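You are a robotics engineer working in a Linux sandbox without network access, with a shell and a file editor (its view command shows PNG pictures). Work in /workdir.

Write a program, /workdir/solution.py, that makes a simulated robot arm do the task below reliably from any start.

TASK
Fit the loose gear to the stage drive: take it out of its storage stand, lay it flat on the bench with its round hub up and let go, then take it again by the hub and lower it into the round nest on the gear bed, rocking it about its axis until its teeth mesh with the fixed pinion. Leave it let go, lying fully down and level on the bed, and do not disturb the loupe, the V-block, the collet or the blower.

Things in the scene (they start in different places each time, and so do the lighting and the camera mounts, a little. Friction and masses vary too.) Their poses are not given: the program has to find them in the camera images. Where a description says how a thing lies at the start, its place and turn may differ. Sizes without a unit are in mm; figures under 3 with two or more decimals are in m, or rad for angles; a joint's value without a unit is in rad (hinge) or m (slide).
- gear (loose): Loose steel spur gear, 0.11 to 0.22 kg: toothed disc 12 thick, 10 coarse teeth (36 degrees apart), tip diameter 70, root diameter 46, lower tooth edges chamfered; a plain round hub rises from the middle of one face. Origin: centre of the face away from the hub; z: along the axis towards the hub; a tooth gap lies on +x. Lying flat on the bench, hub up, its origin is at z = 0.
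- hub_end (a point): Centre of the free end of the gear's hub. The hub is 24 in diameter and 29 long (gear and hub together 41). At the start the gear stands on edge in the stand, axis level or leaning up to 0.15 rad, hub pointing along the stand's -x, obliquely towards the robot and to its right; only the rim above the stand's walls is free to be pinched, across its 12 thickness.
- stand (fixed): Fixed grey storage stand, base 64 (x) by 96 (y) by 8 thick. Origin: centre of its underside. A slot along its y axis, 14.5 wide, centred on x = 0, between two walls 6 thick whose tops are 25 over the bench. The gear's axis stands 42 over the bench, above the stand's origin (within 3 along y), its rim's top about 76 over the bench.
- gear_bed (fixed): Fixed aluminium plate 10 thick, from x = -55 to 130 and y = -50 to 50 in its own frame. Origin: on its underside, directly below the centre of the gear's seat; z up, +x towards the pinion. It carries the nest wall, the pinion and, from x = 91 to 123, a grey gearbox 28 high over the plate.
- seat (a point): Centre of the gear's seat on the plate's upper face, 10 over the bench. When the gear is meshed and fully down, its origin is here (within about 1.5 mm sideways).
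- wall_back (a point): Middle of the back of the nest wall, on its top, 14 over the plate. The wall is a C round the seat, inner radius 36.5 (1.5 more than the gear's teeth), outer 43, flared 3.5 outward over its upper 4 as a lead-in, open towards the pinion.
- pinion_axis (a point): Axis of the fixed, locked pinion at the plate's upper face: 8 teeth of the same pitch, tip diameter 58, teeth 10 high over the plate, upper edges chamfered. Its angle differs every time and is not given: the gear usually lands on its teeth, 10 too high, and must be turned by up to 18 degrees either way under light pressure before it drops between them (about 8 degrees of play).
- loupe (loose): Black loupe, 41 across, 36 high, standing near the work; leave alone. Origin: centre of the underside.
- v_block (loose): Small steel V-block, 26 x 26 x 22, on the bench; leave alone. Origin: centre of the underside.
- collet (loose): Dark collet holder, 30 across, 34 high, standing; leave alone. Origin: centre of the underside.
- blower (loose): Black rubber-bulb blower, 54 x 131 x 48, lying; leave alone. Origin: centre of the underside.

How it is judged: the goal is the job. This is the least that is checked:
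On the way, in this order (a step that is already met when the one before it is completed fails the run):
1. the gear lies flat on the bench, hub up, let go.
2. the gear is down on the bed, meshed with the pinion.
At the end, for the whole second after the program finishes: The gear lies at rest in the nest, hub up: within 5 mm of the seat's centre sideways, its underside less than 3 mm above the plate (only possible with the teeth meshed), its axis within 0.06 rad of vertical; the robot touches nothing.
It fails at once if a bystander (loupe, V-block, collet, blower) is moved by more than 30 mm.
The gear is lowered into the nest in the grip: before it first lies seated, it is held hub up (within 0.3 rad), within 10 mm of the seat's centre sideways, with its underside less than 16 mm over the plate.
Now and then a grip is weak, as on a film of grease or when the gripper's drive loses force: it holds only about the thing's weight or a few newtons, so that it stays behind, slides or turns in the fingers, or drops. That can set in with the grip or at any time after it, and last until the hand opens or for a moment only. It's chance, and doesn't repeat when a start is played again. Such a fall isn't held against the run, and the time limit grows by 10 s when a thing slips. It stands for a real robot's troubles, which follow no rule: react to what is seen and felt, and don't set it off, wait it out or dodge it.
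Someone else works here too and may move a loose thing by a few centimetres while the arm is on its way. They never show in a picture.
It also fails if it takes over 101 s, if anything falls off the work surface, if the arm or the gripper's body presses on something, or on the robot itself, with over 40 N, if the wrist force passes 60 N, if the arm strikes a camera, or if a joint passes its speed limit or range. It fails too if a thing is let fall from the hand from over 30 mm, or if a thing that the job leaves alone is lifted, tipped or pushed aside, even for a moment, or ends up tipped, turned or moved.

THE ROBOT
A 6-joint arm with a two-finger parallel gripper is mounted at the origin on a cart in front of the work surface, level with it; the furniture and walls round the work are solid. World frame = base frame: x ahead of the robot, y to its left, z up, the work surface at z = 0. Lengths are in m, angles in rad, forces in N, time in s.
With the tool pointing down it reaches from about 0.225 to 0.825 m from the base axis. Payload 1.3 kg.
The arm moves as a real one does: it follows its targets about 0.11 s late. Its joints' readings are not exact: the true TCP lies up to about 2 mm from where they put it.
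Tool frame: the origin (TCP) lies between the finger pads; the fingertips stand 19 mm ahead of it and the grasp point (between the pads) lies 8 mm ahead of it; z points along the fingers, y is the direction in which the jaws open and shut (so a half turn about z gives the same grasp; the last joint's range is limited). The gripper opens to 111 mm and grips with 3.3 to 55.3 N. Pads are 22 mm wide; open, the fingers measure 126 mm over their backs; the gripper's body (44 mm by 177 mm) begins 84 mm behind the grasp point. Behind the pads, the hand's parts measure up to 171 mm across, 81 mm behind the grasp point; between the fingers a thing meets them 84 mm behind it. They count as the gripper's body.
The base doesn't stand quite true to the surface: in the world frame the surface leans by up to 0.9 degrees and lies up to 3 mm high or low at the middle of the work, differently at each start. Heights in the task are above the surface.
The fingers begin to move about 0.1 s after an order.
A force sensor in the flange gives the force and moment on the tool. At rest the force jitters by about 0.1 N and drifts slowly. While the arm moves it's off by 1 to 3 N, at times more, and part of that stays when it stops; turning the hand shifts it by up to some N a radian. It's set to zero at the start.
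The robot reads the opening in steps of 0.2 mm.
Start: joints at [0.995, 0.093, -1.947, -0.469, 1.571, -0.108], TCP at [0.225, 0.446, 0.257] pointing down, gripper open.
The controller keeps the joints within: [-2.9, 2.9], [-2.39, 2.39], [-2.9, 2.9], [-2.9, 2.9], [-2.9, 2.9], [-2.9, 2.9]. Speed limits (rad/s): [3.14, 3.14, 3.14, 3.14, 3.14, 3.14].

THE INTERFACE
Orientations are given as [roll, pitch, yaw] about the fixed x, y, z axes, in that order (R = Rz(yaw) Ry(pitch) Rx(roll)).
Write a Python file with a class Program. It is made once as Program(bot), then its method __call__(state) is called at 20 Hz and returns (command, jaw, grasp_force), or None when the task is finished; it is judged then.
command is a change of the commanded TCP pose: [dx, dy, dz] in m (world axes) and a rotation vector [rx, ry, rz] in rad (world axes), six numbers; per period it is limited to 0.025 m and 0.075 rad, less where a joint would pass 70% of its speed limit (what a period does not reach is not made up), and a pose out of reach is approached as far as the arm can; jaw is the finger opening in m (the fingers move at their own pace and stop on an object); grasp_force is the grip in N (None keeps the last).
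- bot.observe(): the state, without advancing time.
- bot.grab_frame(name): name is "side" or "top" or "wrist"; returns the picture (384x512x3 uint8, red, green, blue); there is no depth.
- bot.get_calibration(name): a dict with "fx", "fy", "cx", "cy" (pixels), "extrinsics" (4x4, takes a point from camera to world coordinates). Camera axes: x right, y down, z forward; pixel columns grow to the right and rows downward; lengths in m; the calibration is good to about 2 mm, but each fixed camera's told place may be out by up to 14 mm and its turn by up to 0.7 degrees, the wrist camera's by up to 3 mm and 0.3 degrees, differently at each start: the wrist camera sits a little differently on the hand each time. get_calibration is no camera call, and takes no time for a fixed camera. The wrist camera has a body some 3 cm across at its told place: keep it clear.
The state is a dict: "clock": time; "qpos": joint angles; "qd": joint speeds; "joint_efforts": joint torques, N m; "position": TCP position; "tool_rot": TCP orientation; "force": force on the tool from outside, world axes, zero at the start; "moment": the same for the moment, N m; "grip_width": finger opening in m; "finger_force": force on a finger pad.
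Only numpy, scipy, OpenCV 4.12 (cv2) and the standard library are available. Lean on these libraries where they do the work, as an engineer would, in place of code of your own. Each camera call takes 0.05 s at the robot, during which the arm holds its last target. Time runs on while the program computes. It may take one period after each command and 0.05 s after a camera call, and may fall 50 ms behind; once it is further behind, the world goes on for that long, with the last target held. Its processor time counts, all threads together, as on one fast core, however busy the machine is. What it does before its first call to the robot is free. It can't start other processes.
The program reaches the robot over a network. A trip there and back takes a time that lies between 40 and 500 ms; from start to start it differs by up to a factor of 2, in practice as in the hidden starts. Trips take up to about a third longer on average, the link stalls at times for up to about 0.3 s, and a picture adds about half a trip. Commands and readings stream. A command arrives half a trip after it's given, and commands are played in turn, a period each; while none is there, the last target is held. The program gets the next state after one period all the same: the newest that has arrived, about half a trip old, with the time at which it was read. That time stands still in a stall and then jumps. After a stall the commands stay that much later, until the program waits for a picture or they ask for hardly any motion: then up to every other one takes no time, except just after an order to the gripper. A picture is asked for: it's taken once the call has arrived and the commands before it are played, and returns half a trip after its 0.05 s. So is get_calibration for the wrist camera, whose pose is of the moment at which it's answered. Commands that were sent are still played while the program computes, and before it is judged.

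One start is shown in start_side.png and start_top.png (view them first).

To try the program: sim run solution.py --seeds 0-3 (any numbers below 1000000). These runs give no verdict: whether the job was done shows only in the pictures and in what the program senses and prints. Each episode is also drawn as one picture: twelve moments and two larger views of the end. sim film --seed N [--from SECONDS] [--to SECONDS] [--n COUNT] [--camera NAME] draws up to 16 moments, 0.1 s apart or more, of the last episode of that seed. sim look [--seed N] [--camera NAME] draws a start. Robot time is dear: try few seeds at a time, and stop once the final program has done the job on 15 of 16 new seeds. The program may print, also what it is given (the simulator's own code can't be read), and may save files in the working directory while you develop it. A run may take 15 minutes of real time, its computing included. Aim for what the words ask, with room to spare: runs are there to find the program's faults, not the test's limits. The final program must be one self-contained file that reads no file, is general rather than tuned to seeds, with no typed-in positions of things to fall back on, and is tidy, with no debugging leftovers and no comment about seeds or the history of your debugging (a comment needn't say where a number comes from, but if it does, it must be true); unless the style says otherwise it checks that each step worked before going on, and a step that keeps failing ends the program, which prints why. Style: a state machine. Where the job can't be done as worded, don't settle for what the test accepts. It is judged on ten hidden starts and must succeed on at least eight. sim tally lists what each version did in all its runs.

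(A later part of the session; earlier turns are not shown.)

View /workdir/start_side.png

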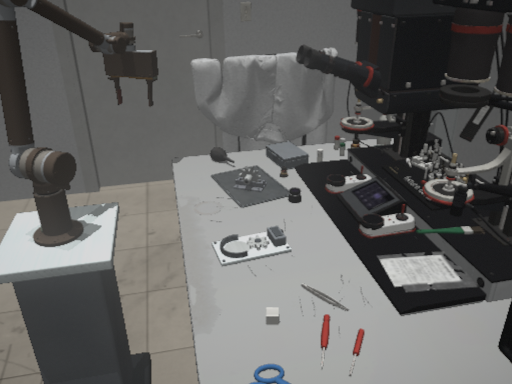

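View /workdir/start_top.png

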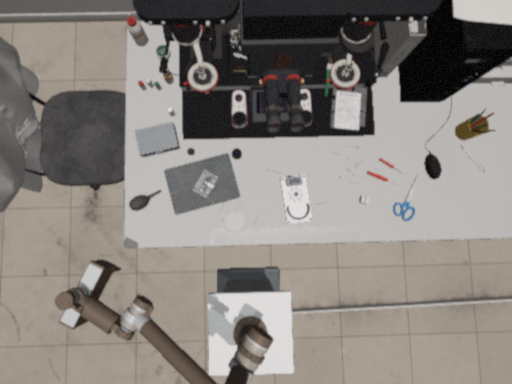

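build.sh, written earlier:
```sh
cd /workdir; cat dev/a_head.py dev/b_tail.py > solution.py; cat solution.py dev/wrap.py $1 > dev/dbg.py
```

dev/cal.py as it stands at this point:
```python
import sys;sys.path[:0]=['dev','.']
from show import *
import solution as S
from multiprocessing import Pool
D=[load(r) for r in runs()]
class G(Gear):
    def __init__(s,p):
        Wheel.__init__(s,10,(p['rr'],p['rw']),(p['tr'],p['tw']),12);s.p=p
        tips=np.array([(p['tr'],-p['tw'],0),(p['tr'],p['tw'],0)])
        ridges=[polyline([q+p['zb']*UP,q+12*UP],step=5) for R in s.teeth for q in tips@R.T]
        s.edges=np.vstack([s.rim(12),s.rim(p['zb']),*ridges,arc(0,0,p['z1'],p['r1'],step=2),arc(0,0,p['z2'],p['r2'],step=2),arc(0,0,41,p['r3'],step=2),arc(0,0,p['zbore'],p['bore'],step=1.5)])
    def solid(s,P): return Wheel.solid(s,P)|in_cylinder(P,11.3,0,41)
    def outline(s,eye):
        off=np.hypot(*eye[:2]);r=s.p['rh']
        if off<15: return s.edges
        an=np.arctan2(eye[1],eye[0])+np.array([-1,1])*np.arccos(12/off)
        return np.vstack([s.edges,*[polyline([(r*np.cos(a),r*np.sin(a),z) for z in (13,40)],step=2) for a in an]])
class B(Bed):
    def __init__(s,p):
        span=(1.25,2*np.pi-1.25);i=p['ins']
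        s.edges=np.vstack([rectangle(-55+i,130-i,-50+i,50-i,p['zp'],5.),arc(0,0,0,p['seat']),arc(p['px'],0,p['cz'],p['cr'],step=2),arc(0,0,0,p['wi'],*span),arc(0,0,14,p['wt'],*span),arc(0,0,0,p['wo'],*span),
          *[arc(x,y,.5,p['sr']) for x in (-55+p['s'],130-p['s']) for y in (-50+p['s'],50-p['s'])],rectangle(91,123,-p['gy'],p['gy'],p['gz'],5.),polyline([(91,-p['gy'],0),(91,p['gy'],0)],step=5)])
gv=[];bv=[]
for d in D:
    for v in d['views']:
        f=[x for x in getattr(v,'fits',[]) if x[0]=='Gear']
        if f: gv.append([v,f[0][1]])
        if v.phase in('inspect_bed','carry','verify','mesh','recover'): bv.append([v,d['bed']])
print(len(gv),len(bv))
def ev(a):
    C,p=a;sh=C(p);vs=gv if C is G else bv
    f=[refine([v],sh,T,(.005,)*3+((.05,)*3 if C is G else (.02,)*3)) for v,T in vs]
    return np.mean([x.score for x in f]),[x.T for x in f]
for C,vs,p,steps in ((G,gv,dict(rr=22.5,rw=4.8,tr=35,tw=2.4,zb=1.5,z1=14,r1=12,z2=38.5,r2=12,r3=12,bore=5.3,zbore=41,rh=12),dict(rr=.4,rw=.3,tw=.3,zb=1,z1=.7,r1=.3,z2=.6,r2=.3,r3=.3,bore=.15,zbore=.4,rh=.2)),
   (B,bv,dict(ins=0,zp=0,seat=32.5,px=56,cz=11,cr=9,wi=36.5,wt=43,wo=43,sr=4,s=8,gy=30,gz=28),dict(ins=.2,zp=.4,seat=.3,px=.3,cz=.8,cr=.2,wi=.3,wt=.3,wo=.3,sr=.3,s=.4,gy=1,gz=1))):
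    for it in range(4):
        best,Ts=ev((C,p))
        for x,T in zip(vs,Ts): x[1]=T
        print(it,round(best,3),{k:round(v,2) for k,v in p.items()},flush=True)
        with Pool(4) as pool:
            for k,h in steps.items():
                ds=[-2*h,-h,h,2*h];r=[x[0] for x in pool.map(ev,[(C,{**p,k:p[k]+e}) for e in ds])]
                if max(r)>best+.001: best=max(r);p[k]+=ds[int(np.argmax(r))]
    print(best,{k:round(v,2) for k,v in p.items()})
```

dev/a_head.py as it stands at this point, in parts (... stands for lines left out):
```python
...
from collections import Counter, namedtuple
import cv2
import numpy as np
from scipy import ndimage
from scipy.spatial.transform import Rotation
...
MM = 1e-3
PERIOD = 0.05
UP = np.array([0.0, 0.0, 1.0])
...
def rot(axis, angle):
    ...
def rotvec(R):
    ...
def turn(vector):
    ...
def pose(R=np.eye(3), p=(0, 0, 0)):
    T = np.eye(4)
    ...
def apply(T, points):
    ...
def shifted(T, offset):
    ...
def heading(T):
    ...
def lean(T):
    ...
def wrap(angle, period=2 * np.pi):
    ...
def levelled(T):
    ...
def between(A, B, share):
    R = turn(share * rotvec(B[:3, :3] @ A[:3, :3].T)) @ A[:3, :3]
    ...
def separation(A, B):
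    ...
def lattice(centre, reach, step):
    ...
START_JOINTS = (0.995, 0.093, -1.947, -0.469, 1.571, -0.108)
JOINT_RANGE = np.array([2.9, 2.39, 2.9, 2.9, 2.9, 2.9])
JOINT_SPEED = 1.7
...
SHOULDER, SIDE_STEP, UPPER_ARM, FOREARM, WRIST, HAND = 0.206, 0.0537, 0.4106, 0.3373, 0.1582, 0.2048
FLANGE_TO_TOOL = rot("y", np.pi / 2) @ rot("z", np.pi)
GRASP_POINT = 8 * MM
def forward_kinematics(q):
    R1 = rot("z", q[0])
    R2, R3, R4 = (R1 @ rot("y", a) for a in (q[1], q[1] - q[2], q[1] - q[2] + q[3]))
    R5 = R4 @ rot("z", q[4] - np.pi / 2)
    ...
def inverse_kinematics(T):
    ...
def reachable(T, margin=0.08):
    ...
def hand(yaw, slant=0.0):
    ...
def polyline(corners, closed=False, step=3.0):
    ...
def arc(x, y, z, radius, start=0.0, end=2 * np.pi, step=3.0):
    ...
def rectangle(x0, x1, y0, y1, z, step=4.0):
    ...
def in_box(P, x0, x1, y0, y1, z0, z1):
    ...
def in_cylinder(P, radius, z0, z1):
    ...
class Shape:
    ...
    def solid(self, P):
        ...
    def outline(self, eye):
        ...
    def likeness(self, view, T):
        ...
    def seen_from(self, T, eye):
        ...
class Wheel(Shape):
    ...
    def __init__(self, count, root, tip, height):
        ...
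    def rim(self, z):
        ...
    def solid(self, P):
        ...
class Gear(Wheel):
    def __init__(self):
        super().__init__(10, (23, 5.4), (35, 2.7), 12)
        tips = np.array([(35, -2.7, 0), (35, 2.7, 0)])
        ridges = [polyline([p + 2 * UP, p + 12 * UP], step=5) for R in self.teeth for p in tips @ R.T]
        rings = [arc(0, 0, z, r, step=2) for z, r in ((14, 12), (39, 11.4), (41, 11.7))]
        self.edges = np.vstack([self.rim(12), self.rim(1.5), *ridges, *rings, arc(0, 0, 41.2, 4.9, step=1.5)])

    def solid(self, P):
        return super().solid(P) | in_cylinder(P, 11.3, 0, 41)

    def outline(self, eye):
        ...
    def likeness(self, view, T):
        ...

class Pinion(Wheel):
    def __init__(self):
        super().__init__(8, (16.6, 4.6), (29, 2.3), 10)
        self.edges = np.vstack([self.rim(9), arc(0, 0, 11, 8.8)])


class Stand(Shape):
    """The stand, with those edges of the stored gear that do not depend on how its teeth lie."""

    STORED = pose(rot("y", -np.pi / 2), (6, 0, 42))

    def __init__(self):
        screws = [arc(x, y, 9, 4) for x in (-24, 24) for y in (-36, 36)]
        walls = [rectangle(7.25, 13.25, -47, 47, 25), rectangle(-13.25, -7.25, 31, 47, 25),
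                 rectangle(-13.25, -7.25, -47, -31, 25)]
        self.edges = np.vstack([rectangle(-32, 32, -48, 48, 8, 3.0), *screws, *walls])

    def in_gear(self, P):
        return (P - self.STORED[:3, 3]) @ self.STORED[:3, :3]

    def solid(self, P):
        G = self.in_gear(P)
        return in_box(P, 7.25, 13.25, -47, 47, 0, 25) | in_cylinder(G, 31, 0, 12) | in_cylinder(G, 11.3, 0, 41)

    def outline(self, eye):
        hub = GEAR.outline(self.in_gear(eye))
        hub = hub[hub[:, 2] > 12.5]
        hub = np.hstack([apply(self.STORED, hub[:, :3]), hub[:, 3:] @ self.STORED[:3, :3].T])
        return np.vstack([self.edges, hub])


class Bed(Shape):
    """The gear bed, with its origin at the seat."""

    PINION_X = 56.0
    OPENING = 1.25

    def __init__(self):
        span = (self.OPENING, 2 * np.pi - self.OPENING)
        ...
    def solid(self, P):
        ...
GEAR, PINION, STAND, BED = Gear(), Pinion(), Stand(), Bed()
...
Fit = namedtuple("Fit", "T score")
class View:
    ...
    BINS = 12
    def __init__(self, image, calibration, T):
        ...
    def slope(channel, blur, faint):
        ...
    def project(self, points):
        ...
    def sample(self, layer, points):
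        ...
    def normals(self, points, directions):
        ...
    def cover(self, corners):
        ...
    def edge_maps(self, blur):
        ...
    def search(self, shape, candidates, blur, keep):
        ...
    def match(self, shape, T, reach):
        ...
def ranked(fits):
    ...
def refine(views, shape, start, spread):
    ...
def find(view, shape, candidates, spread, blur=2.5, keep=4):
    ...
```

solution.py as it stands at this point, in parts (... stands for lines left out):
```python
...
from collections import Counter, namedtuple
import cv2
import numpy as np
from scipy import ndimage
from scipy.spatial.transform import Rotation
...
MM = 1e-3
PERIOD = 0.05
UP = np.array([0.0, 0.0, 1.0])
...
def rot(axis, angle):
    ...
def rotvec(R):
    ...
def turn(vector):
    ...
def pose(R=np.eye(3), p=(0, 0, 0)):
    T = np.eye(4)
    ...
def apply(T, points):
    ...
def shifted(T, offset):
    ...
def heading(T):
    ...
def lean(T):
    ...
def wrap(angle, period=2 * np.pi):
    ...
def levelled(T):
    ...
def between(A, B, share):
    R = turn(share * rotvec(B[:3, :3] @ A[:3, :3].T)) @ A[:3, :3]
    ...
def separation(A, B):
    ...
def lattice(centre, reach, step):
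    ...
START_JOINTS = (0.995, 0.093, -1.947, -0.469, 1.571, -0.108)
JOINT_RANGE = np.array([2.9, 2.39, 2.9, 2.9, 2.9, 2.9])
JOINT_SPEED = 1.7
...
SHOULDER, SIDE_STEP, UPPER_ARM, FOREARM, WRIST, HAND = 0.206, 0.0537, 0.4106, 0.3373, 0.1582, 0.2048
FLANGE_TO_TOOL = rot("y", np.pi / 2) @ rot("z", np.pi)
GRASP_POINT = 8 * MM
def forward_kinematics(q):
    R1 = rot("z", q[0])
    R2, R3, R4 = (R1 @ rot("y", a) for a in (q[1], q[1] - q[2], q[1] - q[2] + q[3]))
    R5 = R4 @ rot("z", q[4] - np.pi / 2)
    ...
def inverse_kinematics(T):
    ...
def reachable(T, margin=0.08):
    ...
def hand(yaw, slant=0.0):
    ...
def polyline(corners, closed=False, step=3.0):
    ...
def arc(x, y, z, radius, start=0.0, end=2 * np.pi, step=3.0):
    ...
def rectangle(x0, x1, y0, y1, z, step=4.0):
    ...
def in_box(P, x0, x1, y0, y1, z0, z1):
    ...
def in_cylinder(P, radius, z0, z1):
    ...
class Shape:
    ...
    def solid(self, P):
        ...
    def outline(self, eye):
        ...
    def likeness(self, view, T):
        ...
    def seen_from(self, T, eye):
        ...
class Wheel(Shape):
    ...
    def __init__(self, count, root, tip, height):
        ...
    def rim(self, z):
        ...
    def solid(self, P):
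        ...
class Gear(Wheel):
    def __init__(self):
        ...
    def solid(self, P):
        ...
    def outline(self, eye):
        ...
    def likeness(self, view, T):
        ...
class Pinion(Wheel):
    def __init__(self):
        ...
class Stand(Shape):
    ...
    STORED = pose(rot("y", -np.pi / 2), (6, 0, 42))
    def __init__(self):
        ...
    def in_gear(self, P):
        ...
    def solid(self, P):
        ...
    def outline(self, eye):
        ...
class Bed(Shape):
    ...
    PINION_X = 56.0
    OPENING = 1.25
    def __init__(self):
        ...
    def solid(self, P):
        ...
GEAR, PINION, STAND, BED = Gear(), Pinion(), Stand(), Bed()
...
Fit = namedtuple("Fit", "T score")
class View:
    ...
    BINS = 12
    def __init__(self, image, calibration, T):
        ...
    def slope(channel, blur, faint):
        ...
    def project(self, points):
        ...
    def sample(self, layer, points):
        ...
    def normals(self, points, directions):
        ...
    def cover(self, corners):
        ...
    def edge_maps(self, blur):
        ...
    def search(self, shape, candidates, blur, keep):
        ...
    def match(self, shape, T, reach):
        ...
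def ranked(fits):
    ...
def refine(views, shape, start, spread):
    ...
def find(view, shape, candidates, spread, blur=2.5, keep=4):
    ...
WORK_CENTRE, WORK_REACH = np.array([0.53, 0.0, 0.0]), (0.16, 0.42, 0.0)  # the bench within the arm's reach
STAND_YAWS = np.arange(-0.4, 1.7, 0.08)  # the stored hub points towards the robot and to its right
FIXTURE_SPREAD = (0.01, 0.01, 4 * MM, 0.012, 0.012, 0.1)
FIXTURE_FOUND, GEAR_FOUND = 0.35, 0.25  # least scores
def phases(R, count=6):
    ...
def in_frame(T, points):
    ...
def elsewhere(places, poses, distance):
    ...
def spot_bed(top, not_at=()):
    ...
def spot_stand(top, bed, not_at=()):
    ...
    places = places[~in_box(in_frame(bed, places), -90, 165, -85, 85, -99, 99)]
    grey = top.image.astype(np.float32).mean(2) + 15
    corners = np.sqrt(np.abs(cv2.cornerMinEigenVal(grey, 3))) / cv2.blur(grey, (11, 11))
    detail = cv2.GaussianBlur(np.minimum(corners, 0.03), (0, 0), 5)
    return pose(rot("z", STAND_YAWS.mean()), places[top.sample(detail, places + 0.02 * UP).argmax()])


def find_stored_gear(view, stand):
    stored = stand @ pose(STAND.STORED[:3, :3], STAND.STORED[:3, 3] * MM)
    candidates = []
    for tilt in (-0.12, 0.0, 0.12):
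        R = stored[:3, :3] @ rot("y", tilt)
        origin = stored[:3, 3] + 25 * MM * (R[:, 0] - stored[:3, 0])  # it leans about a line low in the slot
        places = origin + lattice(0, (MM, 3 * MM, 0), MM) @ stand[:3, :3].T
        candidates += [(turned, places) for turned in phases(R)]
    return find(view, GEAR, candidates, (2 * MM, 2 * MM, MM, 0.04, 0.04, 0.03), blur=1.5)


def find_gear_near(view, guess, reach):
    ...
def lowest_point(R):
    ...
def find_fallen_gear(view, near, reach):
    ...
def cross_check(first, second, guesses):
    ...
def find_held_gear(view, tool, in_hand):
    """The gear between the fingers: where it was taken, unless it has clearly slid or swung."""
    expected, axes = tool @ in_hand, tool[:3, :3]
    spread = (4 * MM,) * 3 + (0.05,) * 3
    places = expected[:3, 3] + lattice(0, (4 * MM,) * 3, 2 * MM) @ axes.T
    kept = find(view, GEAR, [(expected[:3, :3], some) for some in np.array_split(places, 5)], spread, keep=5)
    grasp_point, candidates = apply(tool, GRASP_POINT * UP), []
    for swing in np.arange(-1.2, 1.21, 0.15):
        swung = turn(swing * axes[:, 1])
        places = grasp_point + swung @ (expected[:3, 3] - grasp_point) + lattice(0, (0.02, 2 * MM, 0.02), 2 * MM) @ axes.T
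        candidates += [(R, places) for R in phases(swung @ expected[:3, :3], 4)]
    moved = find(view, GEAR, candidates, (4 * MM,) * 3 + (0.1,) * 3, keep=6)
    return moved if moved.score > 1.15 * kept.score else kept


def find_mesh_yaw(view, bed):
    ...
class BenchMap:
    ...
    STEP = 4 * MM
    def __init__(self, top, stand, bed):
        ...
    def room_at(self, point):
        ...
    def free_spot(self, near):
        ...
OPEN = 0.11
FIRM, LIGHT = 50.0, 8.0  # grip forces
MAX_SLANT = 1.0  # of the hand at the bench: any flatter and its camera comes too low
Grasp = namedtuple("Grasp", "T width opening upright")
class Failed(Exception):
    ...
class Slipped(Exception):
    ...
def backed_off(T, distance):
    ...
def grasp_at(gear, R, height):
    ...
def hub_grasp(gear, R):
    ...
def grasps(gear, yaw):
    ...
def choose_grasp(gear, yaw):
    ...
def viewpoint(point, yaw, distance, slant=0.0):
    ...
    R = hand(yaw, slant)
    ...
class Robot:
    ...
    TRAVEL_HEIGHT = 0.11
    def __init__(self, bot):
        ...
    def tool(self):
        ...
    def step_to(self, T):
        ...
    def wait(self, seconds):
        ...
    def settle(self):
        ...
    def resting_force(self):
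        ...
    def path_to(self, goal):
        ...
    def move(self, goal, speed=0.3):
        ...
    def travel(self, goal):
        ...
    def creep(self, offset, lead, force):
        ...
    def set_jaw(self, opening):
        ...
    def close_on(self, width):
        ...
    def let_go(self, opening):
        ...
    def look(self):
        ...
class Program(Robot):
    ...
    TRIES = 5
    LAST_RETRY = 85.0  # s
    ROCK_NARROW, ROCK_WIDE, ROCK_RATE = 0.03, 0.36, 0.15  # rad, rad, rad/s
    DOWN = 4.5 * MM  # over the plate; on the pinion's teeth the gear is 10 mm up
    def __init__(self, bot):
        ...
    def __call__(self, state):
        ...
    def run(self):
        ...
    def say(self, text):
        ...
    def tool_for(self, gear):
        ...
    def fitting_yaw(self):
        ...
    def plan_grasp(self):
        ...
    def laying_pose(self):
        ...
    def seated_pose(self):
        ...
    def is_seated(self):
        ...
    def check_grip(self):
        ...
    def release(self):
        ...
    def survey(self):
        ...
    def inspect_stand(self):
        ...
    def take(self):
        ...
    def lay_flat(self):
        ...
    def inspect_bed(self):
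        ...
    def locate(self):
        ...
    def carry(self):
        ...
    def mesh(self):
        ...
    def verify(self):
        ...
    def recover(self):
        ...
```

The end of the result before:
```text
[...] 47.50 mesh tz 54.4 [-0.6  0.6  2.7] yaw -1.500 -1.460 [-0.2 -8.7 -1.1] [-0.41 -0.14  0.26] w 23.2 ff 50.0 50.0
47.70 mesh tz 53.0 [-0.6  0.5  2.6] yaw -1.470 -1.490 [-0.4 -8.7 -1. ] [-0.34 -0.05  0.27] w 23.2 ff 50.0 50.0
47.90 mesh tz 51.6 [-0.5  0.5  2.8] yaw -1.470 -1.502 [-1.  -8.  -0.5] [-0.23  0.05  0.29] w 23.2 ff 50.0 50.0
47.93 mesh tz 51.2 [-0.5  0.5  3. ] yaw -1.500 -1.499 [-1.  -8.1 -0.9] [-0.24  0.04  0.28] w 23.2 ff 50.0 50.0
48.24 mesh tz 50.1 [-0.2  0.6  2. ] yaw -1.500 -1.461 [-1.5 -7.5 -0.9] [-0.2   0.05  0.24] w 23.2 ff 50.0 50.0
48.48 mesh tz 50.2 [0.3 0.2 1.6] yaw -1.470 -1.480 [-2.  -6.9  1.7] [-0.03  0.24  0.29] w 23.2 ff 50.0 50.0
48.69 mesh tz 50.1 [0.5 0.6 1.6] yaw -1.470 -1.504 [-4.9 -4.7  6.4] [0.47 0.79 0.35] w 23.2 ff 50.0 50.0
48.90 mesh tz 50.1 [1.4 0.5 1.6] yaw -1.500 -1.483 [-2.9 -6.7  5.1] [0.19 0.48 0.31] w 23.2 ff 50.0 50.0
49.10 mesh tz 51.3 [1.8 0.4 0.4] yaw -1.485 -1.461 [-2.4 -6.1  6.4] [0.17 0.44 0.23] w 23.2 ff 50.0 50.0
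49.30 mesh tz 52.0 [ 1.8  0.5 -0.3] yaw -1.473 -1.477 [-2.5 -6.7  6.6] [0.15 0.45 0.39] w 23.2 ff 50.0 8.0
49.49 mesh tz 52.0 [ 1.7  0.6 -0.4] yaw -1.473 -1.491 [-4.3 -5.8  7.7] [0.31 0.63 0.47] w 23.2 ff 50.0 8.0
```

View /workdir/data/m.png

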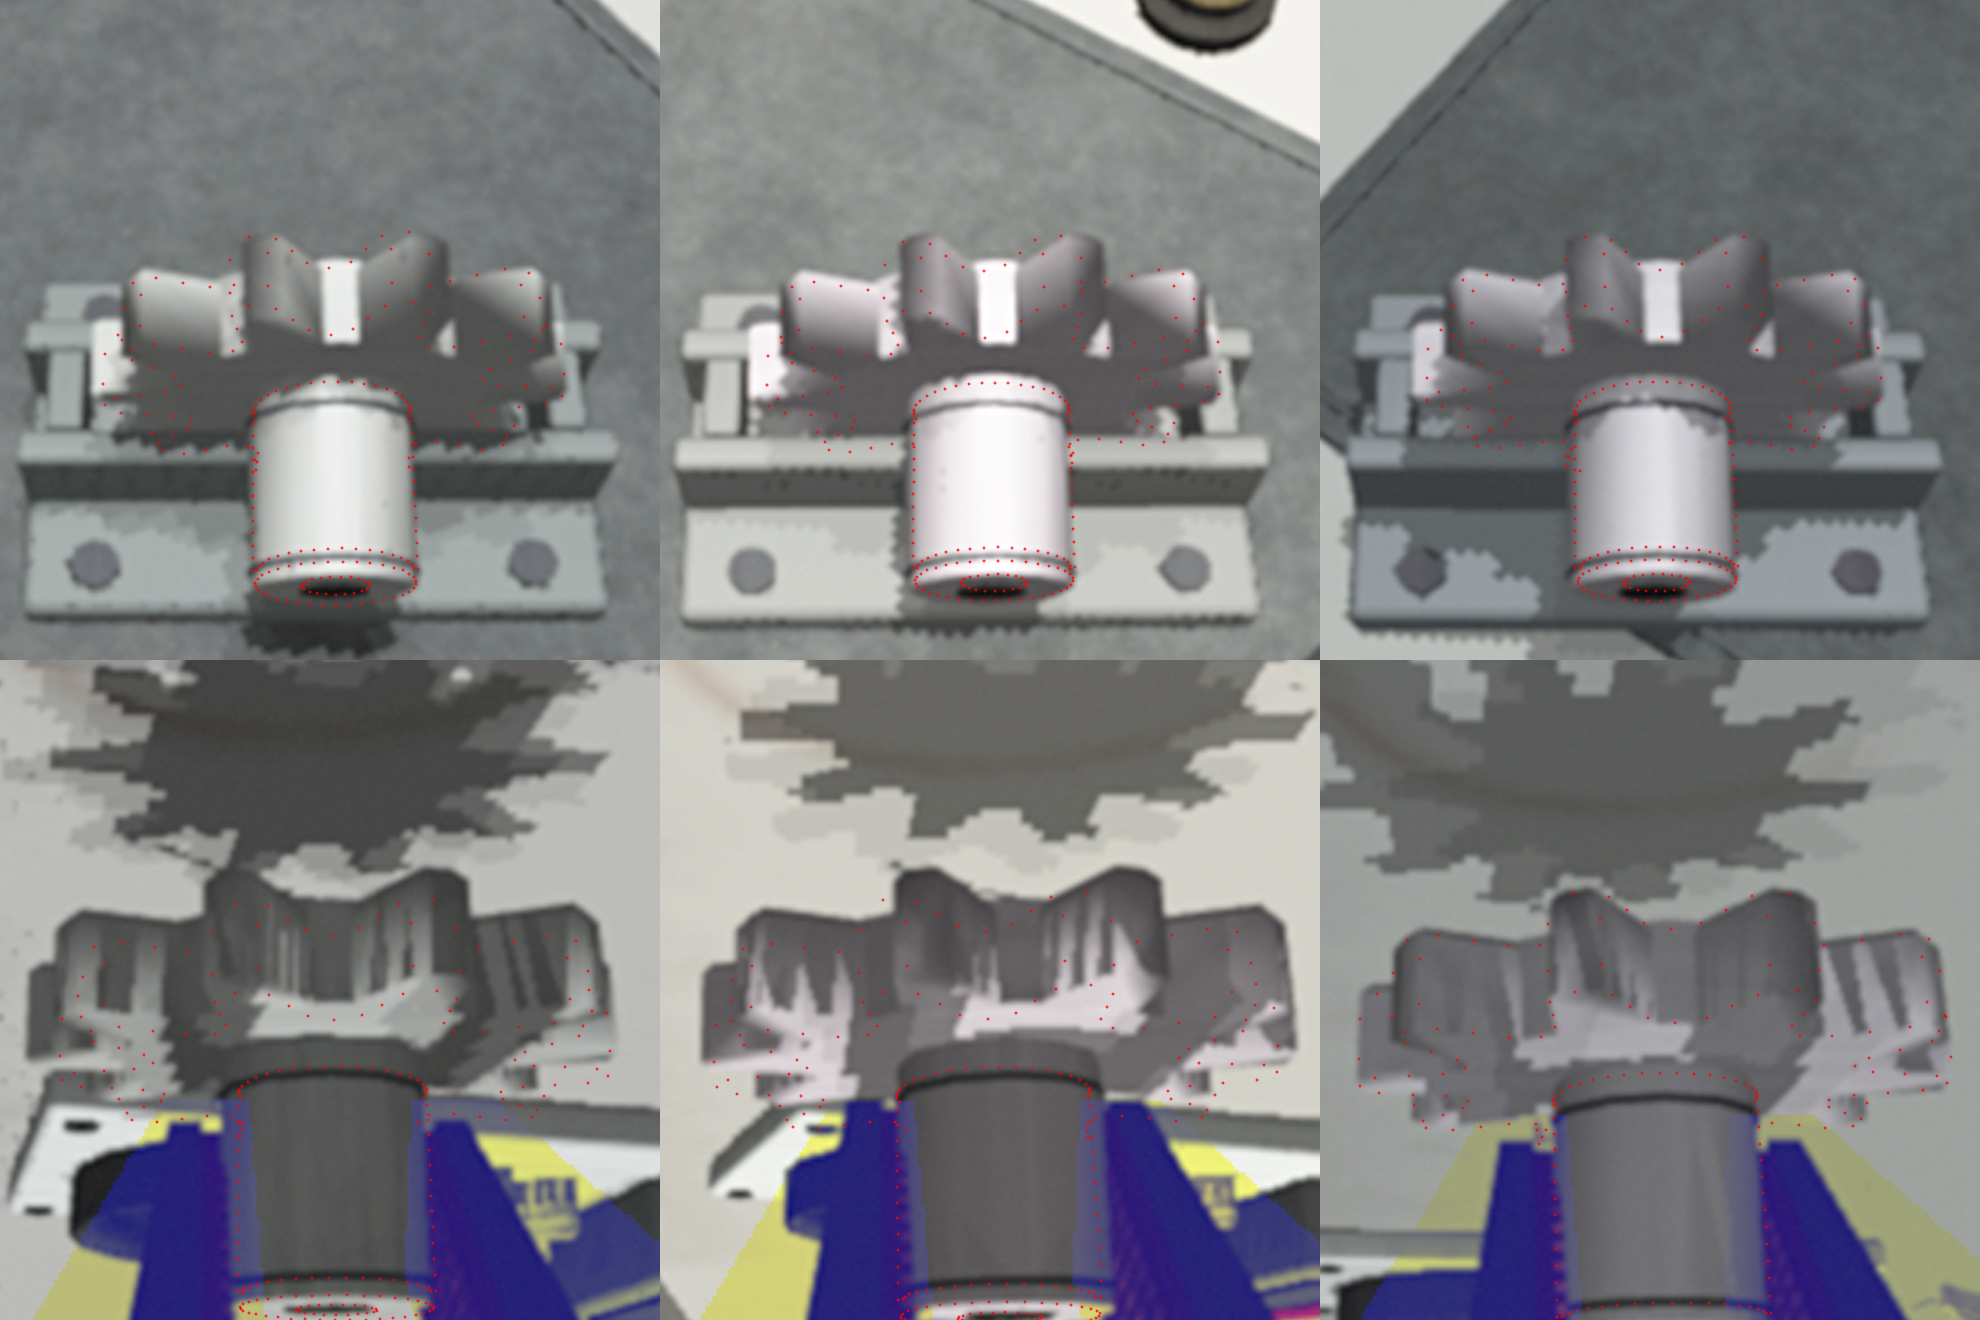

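```bash
cd /workdir; python3 - <<'E'
s=open('/workdir/dev/cal.py').read()
i=s.index("        s.edges=np.vstack([s.rim(12)");j=s.index("    def solid(s,P)")
s=s[:i]+"""        low=Wheel(10,(p['rr'],p['rw']-p['c']),(p['tr']-p['c2'],p['tw']-p['c']),12).rim(0) if p['low'] else np.zeros((0,6))
        s.edges=np.vstack([s.rim(12),s.rim(p['zb']),low,*ridges,arc(0,0,12,12,step=2.5),arc(0,0,p['z1'],p['r1'],step=2.5),arc(0,0,p['z2'],p['r2'],step=2.5),arc(0,0,41,p['r3'],step=2),arc(0,0,p['zbore'],p['bore'],step=1.5)])
"""+s[j:]
s=s.replace("if f: gv.append([v,f[0][1]])","if f and v.phase!='recover': gv.append([v,max(f,key=lambda x:x[2])[1]])")
i=s.index("def ev(a)")
s=s[:i]+"""
sv=[[v,v.fits[0][1]] for d in D for v in d['views'][:1]]+[[v,d['stand']] for d in D for v in d['views'][1:2]]
class St(Stand):
    def __init__(s,p):
        i=p['i'];s.STORED=pose(rot('y',-np.pi/2-p['l']),(p['x'],0,p['z']))
        s.edges=np.vstack([rectangle(-32+i,32-i,-48+i,48-i,p['zb'],3.),*[arc(x*p['sx'],y*p['sy'],p['sz'],p['sr']) for x in(-1,1) for y in(-1,1)],*[rectangle(k*(7.25+p['w']),k*(13.25-p['w']),-p['wy'],p['wy'],p['wz']) for k in (-1,1)]])
    def solid(s,P): return Stand.solid(s,P)|in_box(P,-13.25,-7.25,-47,47,0,24)
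def ev(a,re=False):
    C,p=a;sh=C(p);vs=gv if C is G else sv
    sp=(.004,)*3+((.05,)*3 if C is G else (.012,)*3)
    if re: f=[find(v,sh,[(T[:3,:3],x) for x in np.array_split(lattice(T[:3,3],(.004,)*3,.001),9)],sp,blur=1.5,keep=6) for v,T in vs]
    else: f=[refine([v],sh,T,sp) for v,T in vs]
    side=np.array([x.score for x,(v,T) in zip(f,vs) if v.clock<19]);rest=[x.score for x,(v,T) in zip(f,vs) if v.clock>=19] or [0]
    return side.mean()+np.mean(rest),[x.T for x in f],side.mean()
g0=dict(rr=23,rw=5.4,tr=35,tw=2.7,zb=2,z1=16,r1=12,z2=38.5,r2=12,r3=11.7,bore=4.9,zbore=41.2,rh=12,c=1.5,c2=1.5)
gs=dict(rw=.3,tw=.3,zb=.8,z1=.5,r1=.3,z2=.5,r2=.3,r3=.3,zbore=.3,rh=.2)
for C,vs,p,steps in ((G,gv,dict(g0,low=0),gs),(G,gv,dict(g0,low=1),dict(gs,c=.5,c2=.5)),
   (St,sv,dict(i=0,zb=8,sx=24,sy=36,sz=9,sr=4,w=0,wy=47,wz=25,l=.12,x=3,z=42),dict(i=.2,zb=.5,sx=.3,sy=.3,sz=.5,sr=.2,w=.2,wy=.4,wz=.4,x=.6,z=.6))):
    for it in range(3):
        best,Ts,sd=ev((C,p),True)
        for x,T in zip(vs,Ts): x[1]=T
        best=ev((C,p))[0]
        print(it,round(best,3),round(sd,3),{k:round(v,2) for k,v in p.items()},flush=True)
        with Pool(4) as pool:
            for k,h in steps.items():
                ds=[-2*h,-h,h,2*h];r=[x[0] for x in pool.map(ev,[(C,{**p,k:p[k]+e}) for e in ds])]
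                if max(r)>best+.002: best=max(r);p[k]+=ds[int(np.argmax(r))]
    print(best,{k:round(v,2) for k,v in p.items()})
"""
open('/workdir/dev/cal2.py','w').write(s)
E
OMP_NUM_THREADS=1 OPENBLAS_NUM_THREADS=1 python3 dev/cal2.py
```

```text
53 26
0 0.984 0.403 {'rr': 23, 'rw': 5.4, 'tr': 35, 'tw': 2.7, 'zb': 2, 'z1': 16, 'r1': 12, 'z2': 38.5, 'r2': 12, 'r3': 11.7, 'bore': 4.9, 'zbore': 41.2, 'rh': 12, 'c': 1.5, 'c2': 1.5, 'low': 0}
1 1.028 0.434 {'rr': 23, 'rw': 5.4, 'tr': 35, 'tw': 2.7, 'zb': 1.2, 'z1': 16, 'r1': 12, 'z2': 38.0, 'r2': 11.4, 'r3': 11.7, 'bore': 4.9, 'zbore': 41.2, 'rh': 12, 'c': 1.5, 'c2': 1.5, 'low': 0}
2 1.05 0.431 {'rr': 23, 'rw': 5.4, 'tr': 35, 'tw': 2.7, 'zb': 1.2, 'z1': 16, 'r1': 12.3, 'z2': 39.0, 'r2': 11.1, 'r3': 11.7, 'bore': 4.9, 'zbore': 41.2, 'rh': 12, 'c': 1.5, 'c2': 1.5, 'low': 0}
1.052778541880262 {'rr': 23, 'rw': 5.4, 'tr': 35, 'tw': 2.7, 'zb': 0.4, 'z1': 16, 'r1': 12.3, 'z2': 39.0, 'r2': 11.1, 'r3': 11.7, 'bore': 4.9, 'zbore': 41.2, 'rh': 12, 'c': 1.5, 'c2': 1.5, 'low': 0}
0 0.99 0.412 {'rr': 23, 'rw': 5.4, 'tr': 35, 'tw': 2.7, 'zb': 2, 'z1': 16, 'r1': 12, 'z2': 38.5, 'r2': 12, 'r3': 11.7, 'bore': 4.9, 'zbore': 41.2, 'rh': 12, 'c': 1.5, 'c2': 1.5, 'low': 1}
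1 1.032 0.432 {'rr': 23, 'rw': 5.4, 'tr': 35, 'tw': 2.7, 'zb': 1.2, 'z1': 16, 'r1': 12.3, 'z2': 38.0, 'r2': 11.4, 'r3': 11.7, 'bore': 4.9, 'zbore': 41.2, 'rh': 12, 'c': 1.0, 'c2': 1.5, 'low': 1}
2 1.056 0.441 {'rr': 23, 'rw': 5.4, 'tr': 35, 'tw': 2.7, 'zb': 0.4, 'z1': 16, 'r1': 12.3, 'z2': 39.0, 'r2': 11.1, 'r3': 11.4, 'bore': 4.9, 'zbore': 41.2, 'rh': 12, 'c': 1.0, 'c2': 1.5, 'low': 1}
1.0564660967330182 {'rr': 23, 'rw': 5.4, 'tr': 35, 'tw': 2.7, 'zb': 0.4, 'z1': 16, 'r1': 12.3, 'z2': 39.0, 'r2': 11.1, 'r3': 11.4, 'bore': 4.9, 'zbore': 41.2, 'rh': 12, 'c': 1.0, 'c2': 1.5, 'low': 1}
0 0.55 0.545 {'i': 0, 'zb': 8, 'sx': 24, 'sy': 36, 'sz': 9, 'sr': 4, 'w': 0, 'wy': 47, 'wz': 25, 'l': 0.12, 'x': 3, 'z': 42}
1 0.613 0.615 {'i': 0.4, 'zb': 7.0, 'sx': 24.3, 'sy': 36, 'sz': 9, 'sr': 4, 'w': 0.4, 'wy': 47.8, 'wz': 24.2, 'l': 0.12, 'x': 1.8, 'z': 43.2}
2 0.619 0.62 {'i': 0.6, 'zb': 7.0, 'sx': 24.3, 'sy': 36, 'sz': 9, 'sr': 4, 'w': 0.4, 'wy': 47.8, 'wz': 24.2, 'l': 0.12, 'x': 1.8, 'z': 43.2}
0.6190352760891557 {'i': 0.6, 'zb': 7.0, 'sx': 24.3, 'sy': 36, 'sz': 9, 'sr': 4, 'w': 0.4, 'wy': 47.8, 'wz': 24.2, 'l': 0.12, 'x': 1.8, 'z': 43.2}
```

```bash
cd /workdir; python3 - <<'E'
s=open('/workdir/dev/a_head.py').read()
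s=s.replace("rings = [arc(0, 0, z, r, step=2) for z, r in ((14, 12), (39, 11.4), (41, 11.7))]","rings = [arc(0, 0, z, r, step=2.5) for z, r in ((12, 12), (16, 12.2), (39, 11.2), (41, 11.6))]")
s=s.replace("self.rim(1.5)","self.rim(0.6)").replace("in_cylinder(P, 11.3, 0, 41)","in_cylinder(P, 11.1, 0, 41)")
i=s.index("class Stand(Shape)");j=s.index("class Bed(Shape)")
s=s[:i]+'''class Stand(Shape):
    """The stand, with those edges of the stored gear that do not depend on how its teeth lie."""

    def __init__(self):
        screws = [arc(x, y, 9, 4) for x in (-24.3, 24.3) for y in (-36, 36)]
        walls = [rectangle(side * 7.6, side * 12.9, -47.7, 47.7, 24.4) for side in (-1, 1)]
        self.edges = np.vstack([rectangle(-31.5, 31.5, -47.5, 47.5, 7.3, 3.0), *screws, *walls])
        self.gear = self.stored(0.1)
        self.gear[:3, 3] /= MM

    @staticmethod
    def stored(droop):
        """Pose of the stored gear (in m), leaning about a line low in the slot so that its hub droops."""
        return pose(rot("y", -np.pi / 2 - droop), np.array([6 - 30 * droop, 0, 42 + 6 * droop]) * MM)

    def solid(self, P):
        G = apply(np.linalg.inv(self.gear), P)
        walls = in_box(np.abs(P), 7.6, 12.9, -1, 47.7, -1, 24.4)
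        return walls | in_cylinder(G, 31, 0, 12) | in_cylinder(G, 11.1, 0, 41)

    def outline(self, eye):
        hub = GEAR.outline(apply(np.linalg.inv(self.gear), eye))
        hub = hub[hub[:, 2] > 12.5]
        return np.vstack([self.edges, np.hstack([apply(self.gear, hub[:, :3]), hub[:, 3:] @ self.gear[:3, :3].T])])


'''+s[j:]
open('/workdir/dev/a_head.py','w').write(s)
s=open('/workdir/dev/b_tail.py').read()
i=s.index("def find_stored_gear");j=s.index("    return find(view, GEAR, candidates, (2 * MM")
s=s[:i]+'''def find_stored_gear(view, stand):
    candidates = []
    for droop in (-0.12, 0.0, 0.12):
        stored = stand @ STAND.stored(droop)
        places = stored[:3, 3] + lattice(0, (MM, 3 * MM, 0), MM) @ stand[:3, :3].T
        candidates += [(R, places) for R in phases(stored[:3, :3])]
'''+s[j:]
s=s.replace("    spread = (4 * MM,) * 3 + (0.05,) * 3\n","    spread = (3 * MM,) * 3 + (0.05,) * 3\n")
open('/workdir/dev/b_tail.py','w').write(s)
E
cat > dev/tamper_drop.py <<'E'

_P2=Program
class Program(_P2):
    n=0
    def tamper(s,r):
        if s.n==0 and s.held_width and (COND):
            s.n=1;print('TAMPER at',s.state['clock'],s.phase,(s.target@s.in_hand)[:3,3],lean(s.target@s.in_hand))
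        if s.n:
            s.n+=1
            if MODE=='drop' and s.n<9: return r[0],0.034,r[2]
            if MODE=='weak':
                if s.held_width: return r[0],r[1],3.3
                s.n=-10**6
        return r if s.n>=0 or True else r
E
sed -i 's/if s.n:$/if s.n>0:/' dev/tamper_drop.py
mk(){ sed "s|COND|$2|; s|MODE|'$3'|g" dev/tamper_drop.py > /tmp/t.py; sh dev/build.sh /tmp/t.py; cp dev/dbg.py dev/dbg_$1.py; }
mk a "s.phase=='take' and s.target[2,3]-s.grasp.T[2,3]>0.03" drop
mk b "s.phase=='lay_flat' and lean(s.target@s.in_hand)<1.35" drop
mk c "s.phase=='carry' and np.linalg.norm((s.target-s.bed)[:2,3])<0.065" drop
mk d "s.phase=='take'" weak
i=8; for t in a b c d; do sim run dev/dbg_$t.py --seeds $i | grep -v "fit Pinion" > data/out_$t.txt; i=$((i+1)); done; cat data/out_[abcd].txt
```

```text
seed 8: ran (59.68 s, 3.38 s of it while the program computed)
  peaks (forces smoothed over 0.04 s; joint_speed as a share of its limit): {'wrist_N': 6.8, 'joint_speed': 0.53}
  printed:
      0.0 s  survey
      0.7 s  inspect_stand
          fit Stand 0.66 p=[490.6 229.4  -2.1] z=[0.    0.001 1.   ] yaw=0.494 cpu=0.16
          fit Gear 0.45 p=[491.  230.9  40.6] z=[-0.876 -0.465 -0.128] yaw=-2.570 cpu=0.07
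      3.6 s  take
          fit Gear 0.44 p=[492.7 231.8  40.7] z=[-0.868 -0.473 -0.152] yaw=-2.510 cpu=0.08
    TAMPER at 10.2333 take [0.4927 0.2318 0.0726] 1.7230272434812952
     10.5 s  lay_flat
     11.2 s  slip: the fingers have closed
     11.2 s  recover
          fallen Gear 0.46 p=[490.  232.2  36.7] z=[-0.875 -0.471 -0.112] yaw=0.643 cpu=1.47
          cross Gear 0.41 p=[490.5 232.1  41.8] z=[-0.875 -0.468 -0.126] yaw=0.636 cpu=0.18
     17.6 s  take
          fit Gear 0.43 p=[491.9 232.9  41.7] z=[-0.866 -0.475 -0.156] yaw=0.629 cpu=0.08
     23.8 s  lay_flat
          fit Gear 0.53 p=[427.  360.3  27.2] z=[0.002 0.014 1.   ] yaw=1.555 cpu=0.08
          fit Gear 0.54 p=[427.  360.   27.3] z=[0.003 0.016 1.   ] yaw=1.559 cpu=0.20
          in hand [27.5 -1.7 28.3] moved [ 0.8 -1.7  0.3] [-0.021  0.013 -0.014]
          release z-spot 3.6 slant 0.94 cam [0.4356 0.1871 0.0605]
     31.4 s  inspect_bed
          fit Bed 0.83 p=[ 538.7 -278.9   10.8] z=[0.005 0.    1.   ] yaw=0.346 cpu=0.10
     35.2 s  locate
          fit Gear 0.73 p=[425.7 360.4   0.9] z=[ 0.011 -0.001  1.   ] yaw=1.573 cpu=0.13
     39.2 s  take
          fit Gear 0.69 p=[426.1 360.    1.5] z=[0.012 0.001 1.   ] yaw=1.574 cpu=0.09
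     45.8 s  carry
          fit Gear 0.54 p=[ 540.3 -278.2   36.1] z=[0.003 0.001 1.   ] yaw=1.771 cpu=0.07
          fit Gear 0.54 p=[ 540.3 -278.2   36. ] z=[0.002 0.001 1.   ] yaw=1.771 cpu=0.16
          in hand [-0.2 -1.8 37.8] moved [-0.2 -1.8  0.8] [0.001 0.001 0.007]
     50.9 s  mesh
          release at [ 1.  -1.6  0.4] turn -0.015
     57.2 s  verify
          fit Gear 0.66 p=[ 539.4 -280.    11.4] z=[ 0.013 -0.004  1.   ] yaw=1.778 cpu=0.08
          seated? [ 0.2 -1.2  0.5] lean 0.009
     58.2 s  done: the gear is meshed and seated
    data/run_214801346.pkl spot [0.426  0.36   0.0009]
seed 8 drawn, picture: /workdir/pics/film_11_8.png
1 run
seed 9: ran (56.58 s, 3.27 s of it while the program computed)
  peaks (forces smoothed over 0.04 s; joint_speed as a share of its limit): {'wrist_N': 13.9, 'joint_speed': 0.52}
  printed:
      0.0 s  survey
      0.8 s  inspect_stand
          fit Stand 0.64 p=[520.3 229.2  -3.3] z=[-0.001  0.002  1.   ] yaw=0.251 cpu=0.13
          fit Gear 0.41 p=[521.7 229.7  39.5] z=[-0.961 -0.244 -0.133] yaw=-3.005 cpu=0.06
      3.6 s  take
          fit Gear 0.40 p=[522.8 230.1  39.8] z=[-0.958 -0.244 -0.151] yaw=-2.937 cpu=0.06
     11.6 s  lay_flat
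    TAMPER at 12.3417 lay_flat [0.5042 0.1848 0.0716] 1.3333141365893526
     13.3 s  slip: the fingers have closed
     13.3 s  recover
          fallen Gear 0.67 p=[522.1 140.8   2.8] z=[0.012 0.003 1.   ] yaw=0.235 cpu=1.27
          cross Gear 0.64 p=[522.3 140.8   1.6] z=[0.012 0.002 1.   ] yaw=0.236 cpu=0.17
     19.9 s  take
          fit Gear 0.65 p=[522.6 140.8   2.3] z=[0.017 0.004 1.   ] yaw=0.229 cpu=0.11
     28.2 s  lay_flat
          fit Gear 0.48 p=[437.7  11.5  26.9] z=[0.002 0.    1.   ] yaw=-0.557 cpu=0.08
          fit Gear 0.48 p=[437.7  11.5  26.9] z=[0.002 0.    1.   ] yaw=-0.557 cpu=0.18
          in hand [-0.1  0.4 36.9] moved [-0.1  0.4 -0.1] [-0.001 -0.002 -0.001]
          release z-spot 4.8 slant 0.00 cam [ 0.5161 -0.0152  0.1845]
     34.1 s  inspect_bed
          fit Bed 0.79 p=[ 462.1 -233.7   11.4] z=[ 0.005 -0.     1.   ] yaw=0.249 cpu=0.09
     36.3 s  locate
          fit Gear 0.68 p=[438.8  11.2   0.4] z=[0.012 0.006 1.   ] yaw=-0.546 cpu=0.13
     38.8 s  take
          fit Gear 0.67 p=[439.1  11.9   1.3] z=[0.013 0.008 1.   ] yaw=-0.541 cpu=0.09
     45.4 s  carry
          fit Gear 0.52 p=[ 461.7 -234.8   37.2] z=[ 0.005 -0.004  1.   ] yaw=-0.667 cpu=0.08
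          fit Gear 0.51 p=[ 461.8 -235.    38. ] z=[ 0.006 -0.01   1.   ] yaw=-0.667 cpu=0.15
          in hand [ 0.5  0.4 37.3] moved [0.5 0.4 0.3] [ 0.001 -0.004  0.005]
     48.1 s  mesh
          release at [ 1.2 -1.3  1. ] turn 0.000
     54.0 s  verify
          fit Gear 0.64 p=[ 463.5 -234.    12.6] z=[0.011 0.004 1.   ] yaw=-0.656 cpu=0.08
          seated? [ 0.9 -0.4  1. ] lean 0.006
     55.1 s  done: the gear is meshed and seated
    data/run_214858031.pkl spot [0.438  0.012  0.0004]
seed 9 drawn, picture: /workdir/pics/film_12_9.png
1 run
seed 10: ran (59.12 s, 9.5 s of it while the program computed)
  peaks (forces smoothed over 0.04 s; joint_speed as a share of its limit): {'wrist_N': 7.16, 'joint_speed': 0.52}
  printed:
      0.0 s  survey
      0.7 s  inspect_stand
          fit Stand 0.65 p=[551.2 144.2  -1.6] z=[ 0.006 -0.001  1.   ] yaw=0.286 cpu=0.13
          fit Gear 0.45 p=[552.9 144.6  41.1] z=[-0.949 -0.286 -0.131] yaw=2.797 cpu=0.06
      4.2 s  take
          fit Gear 0.45 p=[556.6 146.   41.3] z=[-0.946 -0.279 -0.163] yaw=2.086 cpu=0.06
     12.1 s  lay_flat
          fit Gear 0.50 p=[424.2  18.2  27.8] z=[-0.003  0.009  1.   ] yaw=-1.433 cpu=0.06
          fit Gear 0.50 p=[424.1  18.1  27.8] z=[-0.002  0.01   1.   ] yaw=-1.431 cpu=0.15
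          in hand [27.6 -3.2 27.9] moved [ 0.7 -3.2  0.1] [-0.014  0.007 -0.02 ]
          release z-spot 5.6 slant 0.94 cam [ 0.3506 -0.1373  0.0624]
     20.0 s  inspect_bed
          fit Bed 0.87 p=[ 493.7 -177.     9.2] z=[ 0.007 -0.004  1.   ] yaw=-0.317 cpu=0.08
     22.4 s  locate
          fit Gear 0.72 p=[420.4  18.9   1.4] z=[ 0.008 -0.009  1.   ] yaw=-1.428 cpu=0.10
     24.5 s  take
          fit Gear 0.74 p=[420.5  17.9   1.7] z=[ 0.009 -0.007  1.   ] yaw=-1.427 cpu=0.08
     31.3 s  carry
    TAMPER at 32.0583 carry [ 0.4721 -0.1194  0.0519] 0.00906576265757011
     32.9 s  slip: the fingers have closed
     32.9 s  recover
          fallen Gear 0.27 p=[ 539.9 -187.3   40.1] z=[0.311 0.941 0.134] yaw=2.143 cpu=1.25
          cross Gear 0.25 p=[ 553.5 -195.     8.1] z=[-0.384  0.255  0.887] yaw=2.778 cpu=0.14
     39.8 s  take
          fit Gear 0.13 p=[ 555.3 -203.6    7.4] z=[-0.382  0.246  0.891] yaw=-3.056 cpu=0.06
     42.5 s  the gear is not where it was
     42.5 s  recover
          fallen Gear 0.41 p=[ 531.3 -153.4   42. ] z=[0.315 0.942 0.117] yaw=2.092 cpu=1.28
          cross Gear 0.20 p=[ 596.4 -188.7   33.7] z=[-0.348 -0.934  0.082] yaw=-0.811 cpu=0.14
          fallen Gear 0.66 p=[476.8 -90.3   6.4] z=[0.062 0.148 0.987] yaw=1.588 cpu=4.36
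     52.7 s  giving up: the pose at [ 0.386 -0.058  0.084] is out of reach
    data/run_214911222.pkl spot [0.422  0.02   0.0014]
seed 10 drawn, picture: /workdir/pics/film_13_10.png
1 run
seed 11: ran (45.36 s, 1.95 s of it while the program computed)
  peaks (forces smoothed over 0.04 s; joint_speed as a share of its limit): {'wrist_N': 5.84, 'joint_speed': 0.52}
  printed:
      0.0 s  survey
      0.7 s  inspect_stand
          fit Stand 0.58 p=[553.  231.5  -6.2] z=[ 0.002 -0.001  1.   ] yaw=0.502 cpu=0.12
          fit Gear 0.50 p=[553.8 231.8  36.5] z=[-0.869 -0.475 -0.136] yaw=-2.638 cpu=0.06
      3.5 s  take
          fit Gear 0.48 p=[556.1 233.1  36.6] z=[-0.865 -0.473 -0.166] yaw=-2.632 cpu=0.06
    TAMPER at 9.7083 take [0.5561 0.2331 0.0372] 1.7372953636757198
     10.4 s  lay_flat
          fit Gear 0.20 p=[422.7 -30.1  26.9] z=[-0.001 -0.007  1.   ] yaw=1.802 cpu=0.06
          fit Gear 0.52 p=[424.6 -39.2  25.4] z=[-0.084  0.331  0.94 ] yaw=1.817 cpu=0.14
     14.0 s  slip: the gear has moved in the fingers
          in hand [18.7  0.2 36.1] moved [-8.2  0.2  8.4] [-0.009 -0.349 -0.004]
          fit Gear 0.45 p=[421.8 -27.9  23.9] z=[ 0.002 -0.003  1.   ] yaw=1.819 cpu=0.06
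          fit Gear 0.46 p=[421.8 -27.8  23.9] z=[ 0.003 -0.004  1.   ] yaw=1.819 cpu=0.14
          in hand [18.8  0.1 36. ] moved [ 0.2 -0.1 -0.1] [ 0.001  0.004 -0.002]
          release z-spot 2.6 slant 0.59 cam [0.371  0.1176 0.1134]
     19.6 s  inspect_bed
          fit Bed 0.73 p=[ 425.7 -274.4    6.8] z=[-0.003 -0.003  1.   ] yaw=-0.426 cpu=0.08
     25.0 s  locate
          fit Gear 0.63 p=[420.8 -23.5  -4.2] z=[ 0.    -0.001  1.   ] yaw=1.810 cpu=0.10
     27.3 s  take
          fit Gear 0.64 p=[420.6 -23.2  -3.8] z=[0.001 0.    1.   ] yaw=1.810 cpu=0.07
     33.4 s  carry
          fit Gear 0.52 p=[ 425.1 -274.7   29.4] z=[0.008 0.013 1.   ] yaw=1.706 cpu=0.06
          fit Gear 0.52 p=[ 425.1 -274.9   29.6] z=[0.008 0.015 1.   ] yaw=1.707 cpu=0.13
          in hand [ 0.4  0.2 40.3] moved [0.4 0.2 3.3] [-0.003  0.019  0.002]
     36.3 s  mesh
          release at [-0.6 -0.1 -6.9] turn 0.030
     42.9 s  verify
          fit Gear 0.69 p=[ 427.8 -275.2    7.2] z=[-0.002 -0.003  1.   ] yaw=1.713 cpu=0.06
          seated? [ 2.   0.1 -0. ] lean 0.003
     43.8 s  done: the gear is meshed and seated
    data/run_214952214.pkl spot [ 0.422  -0.028  -0.0042]
seed 11 drawn, picture: /workdir/pics/film_14_11.png
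1 run
```

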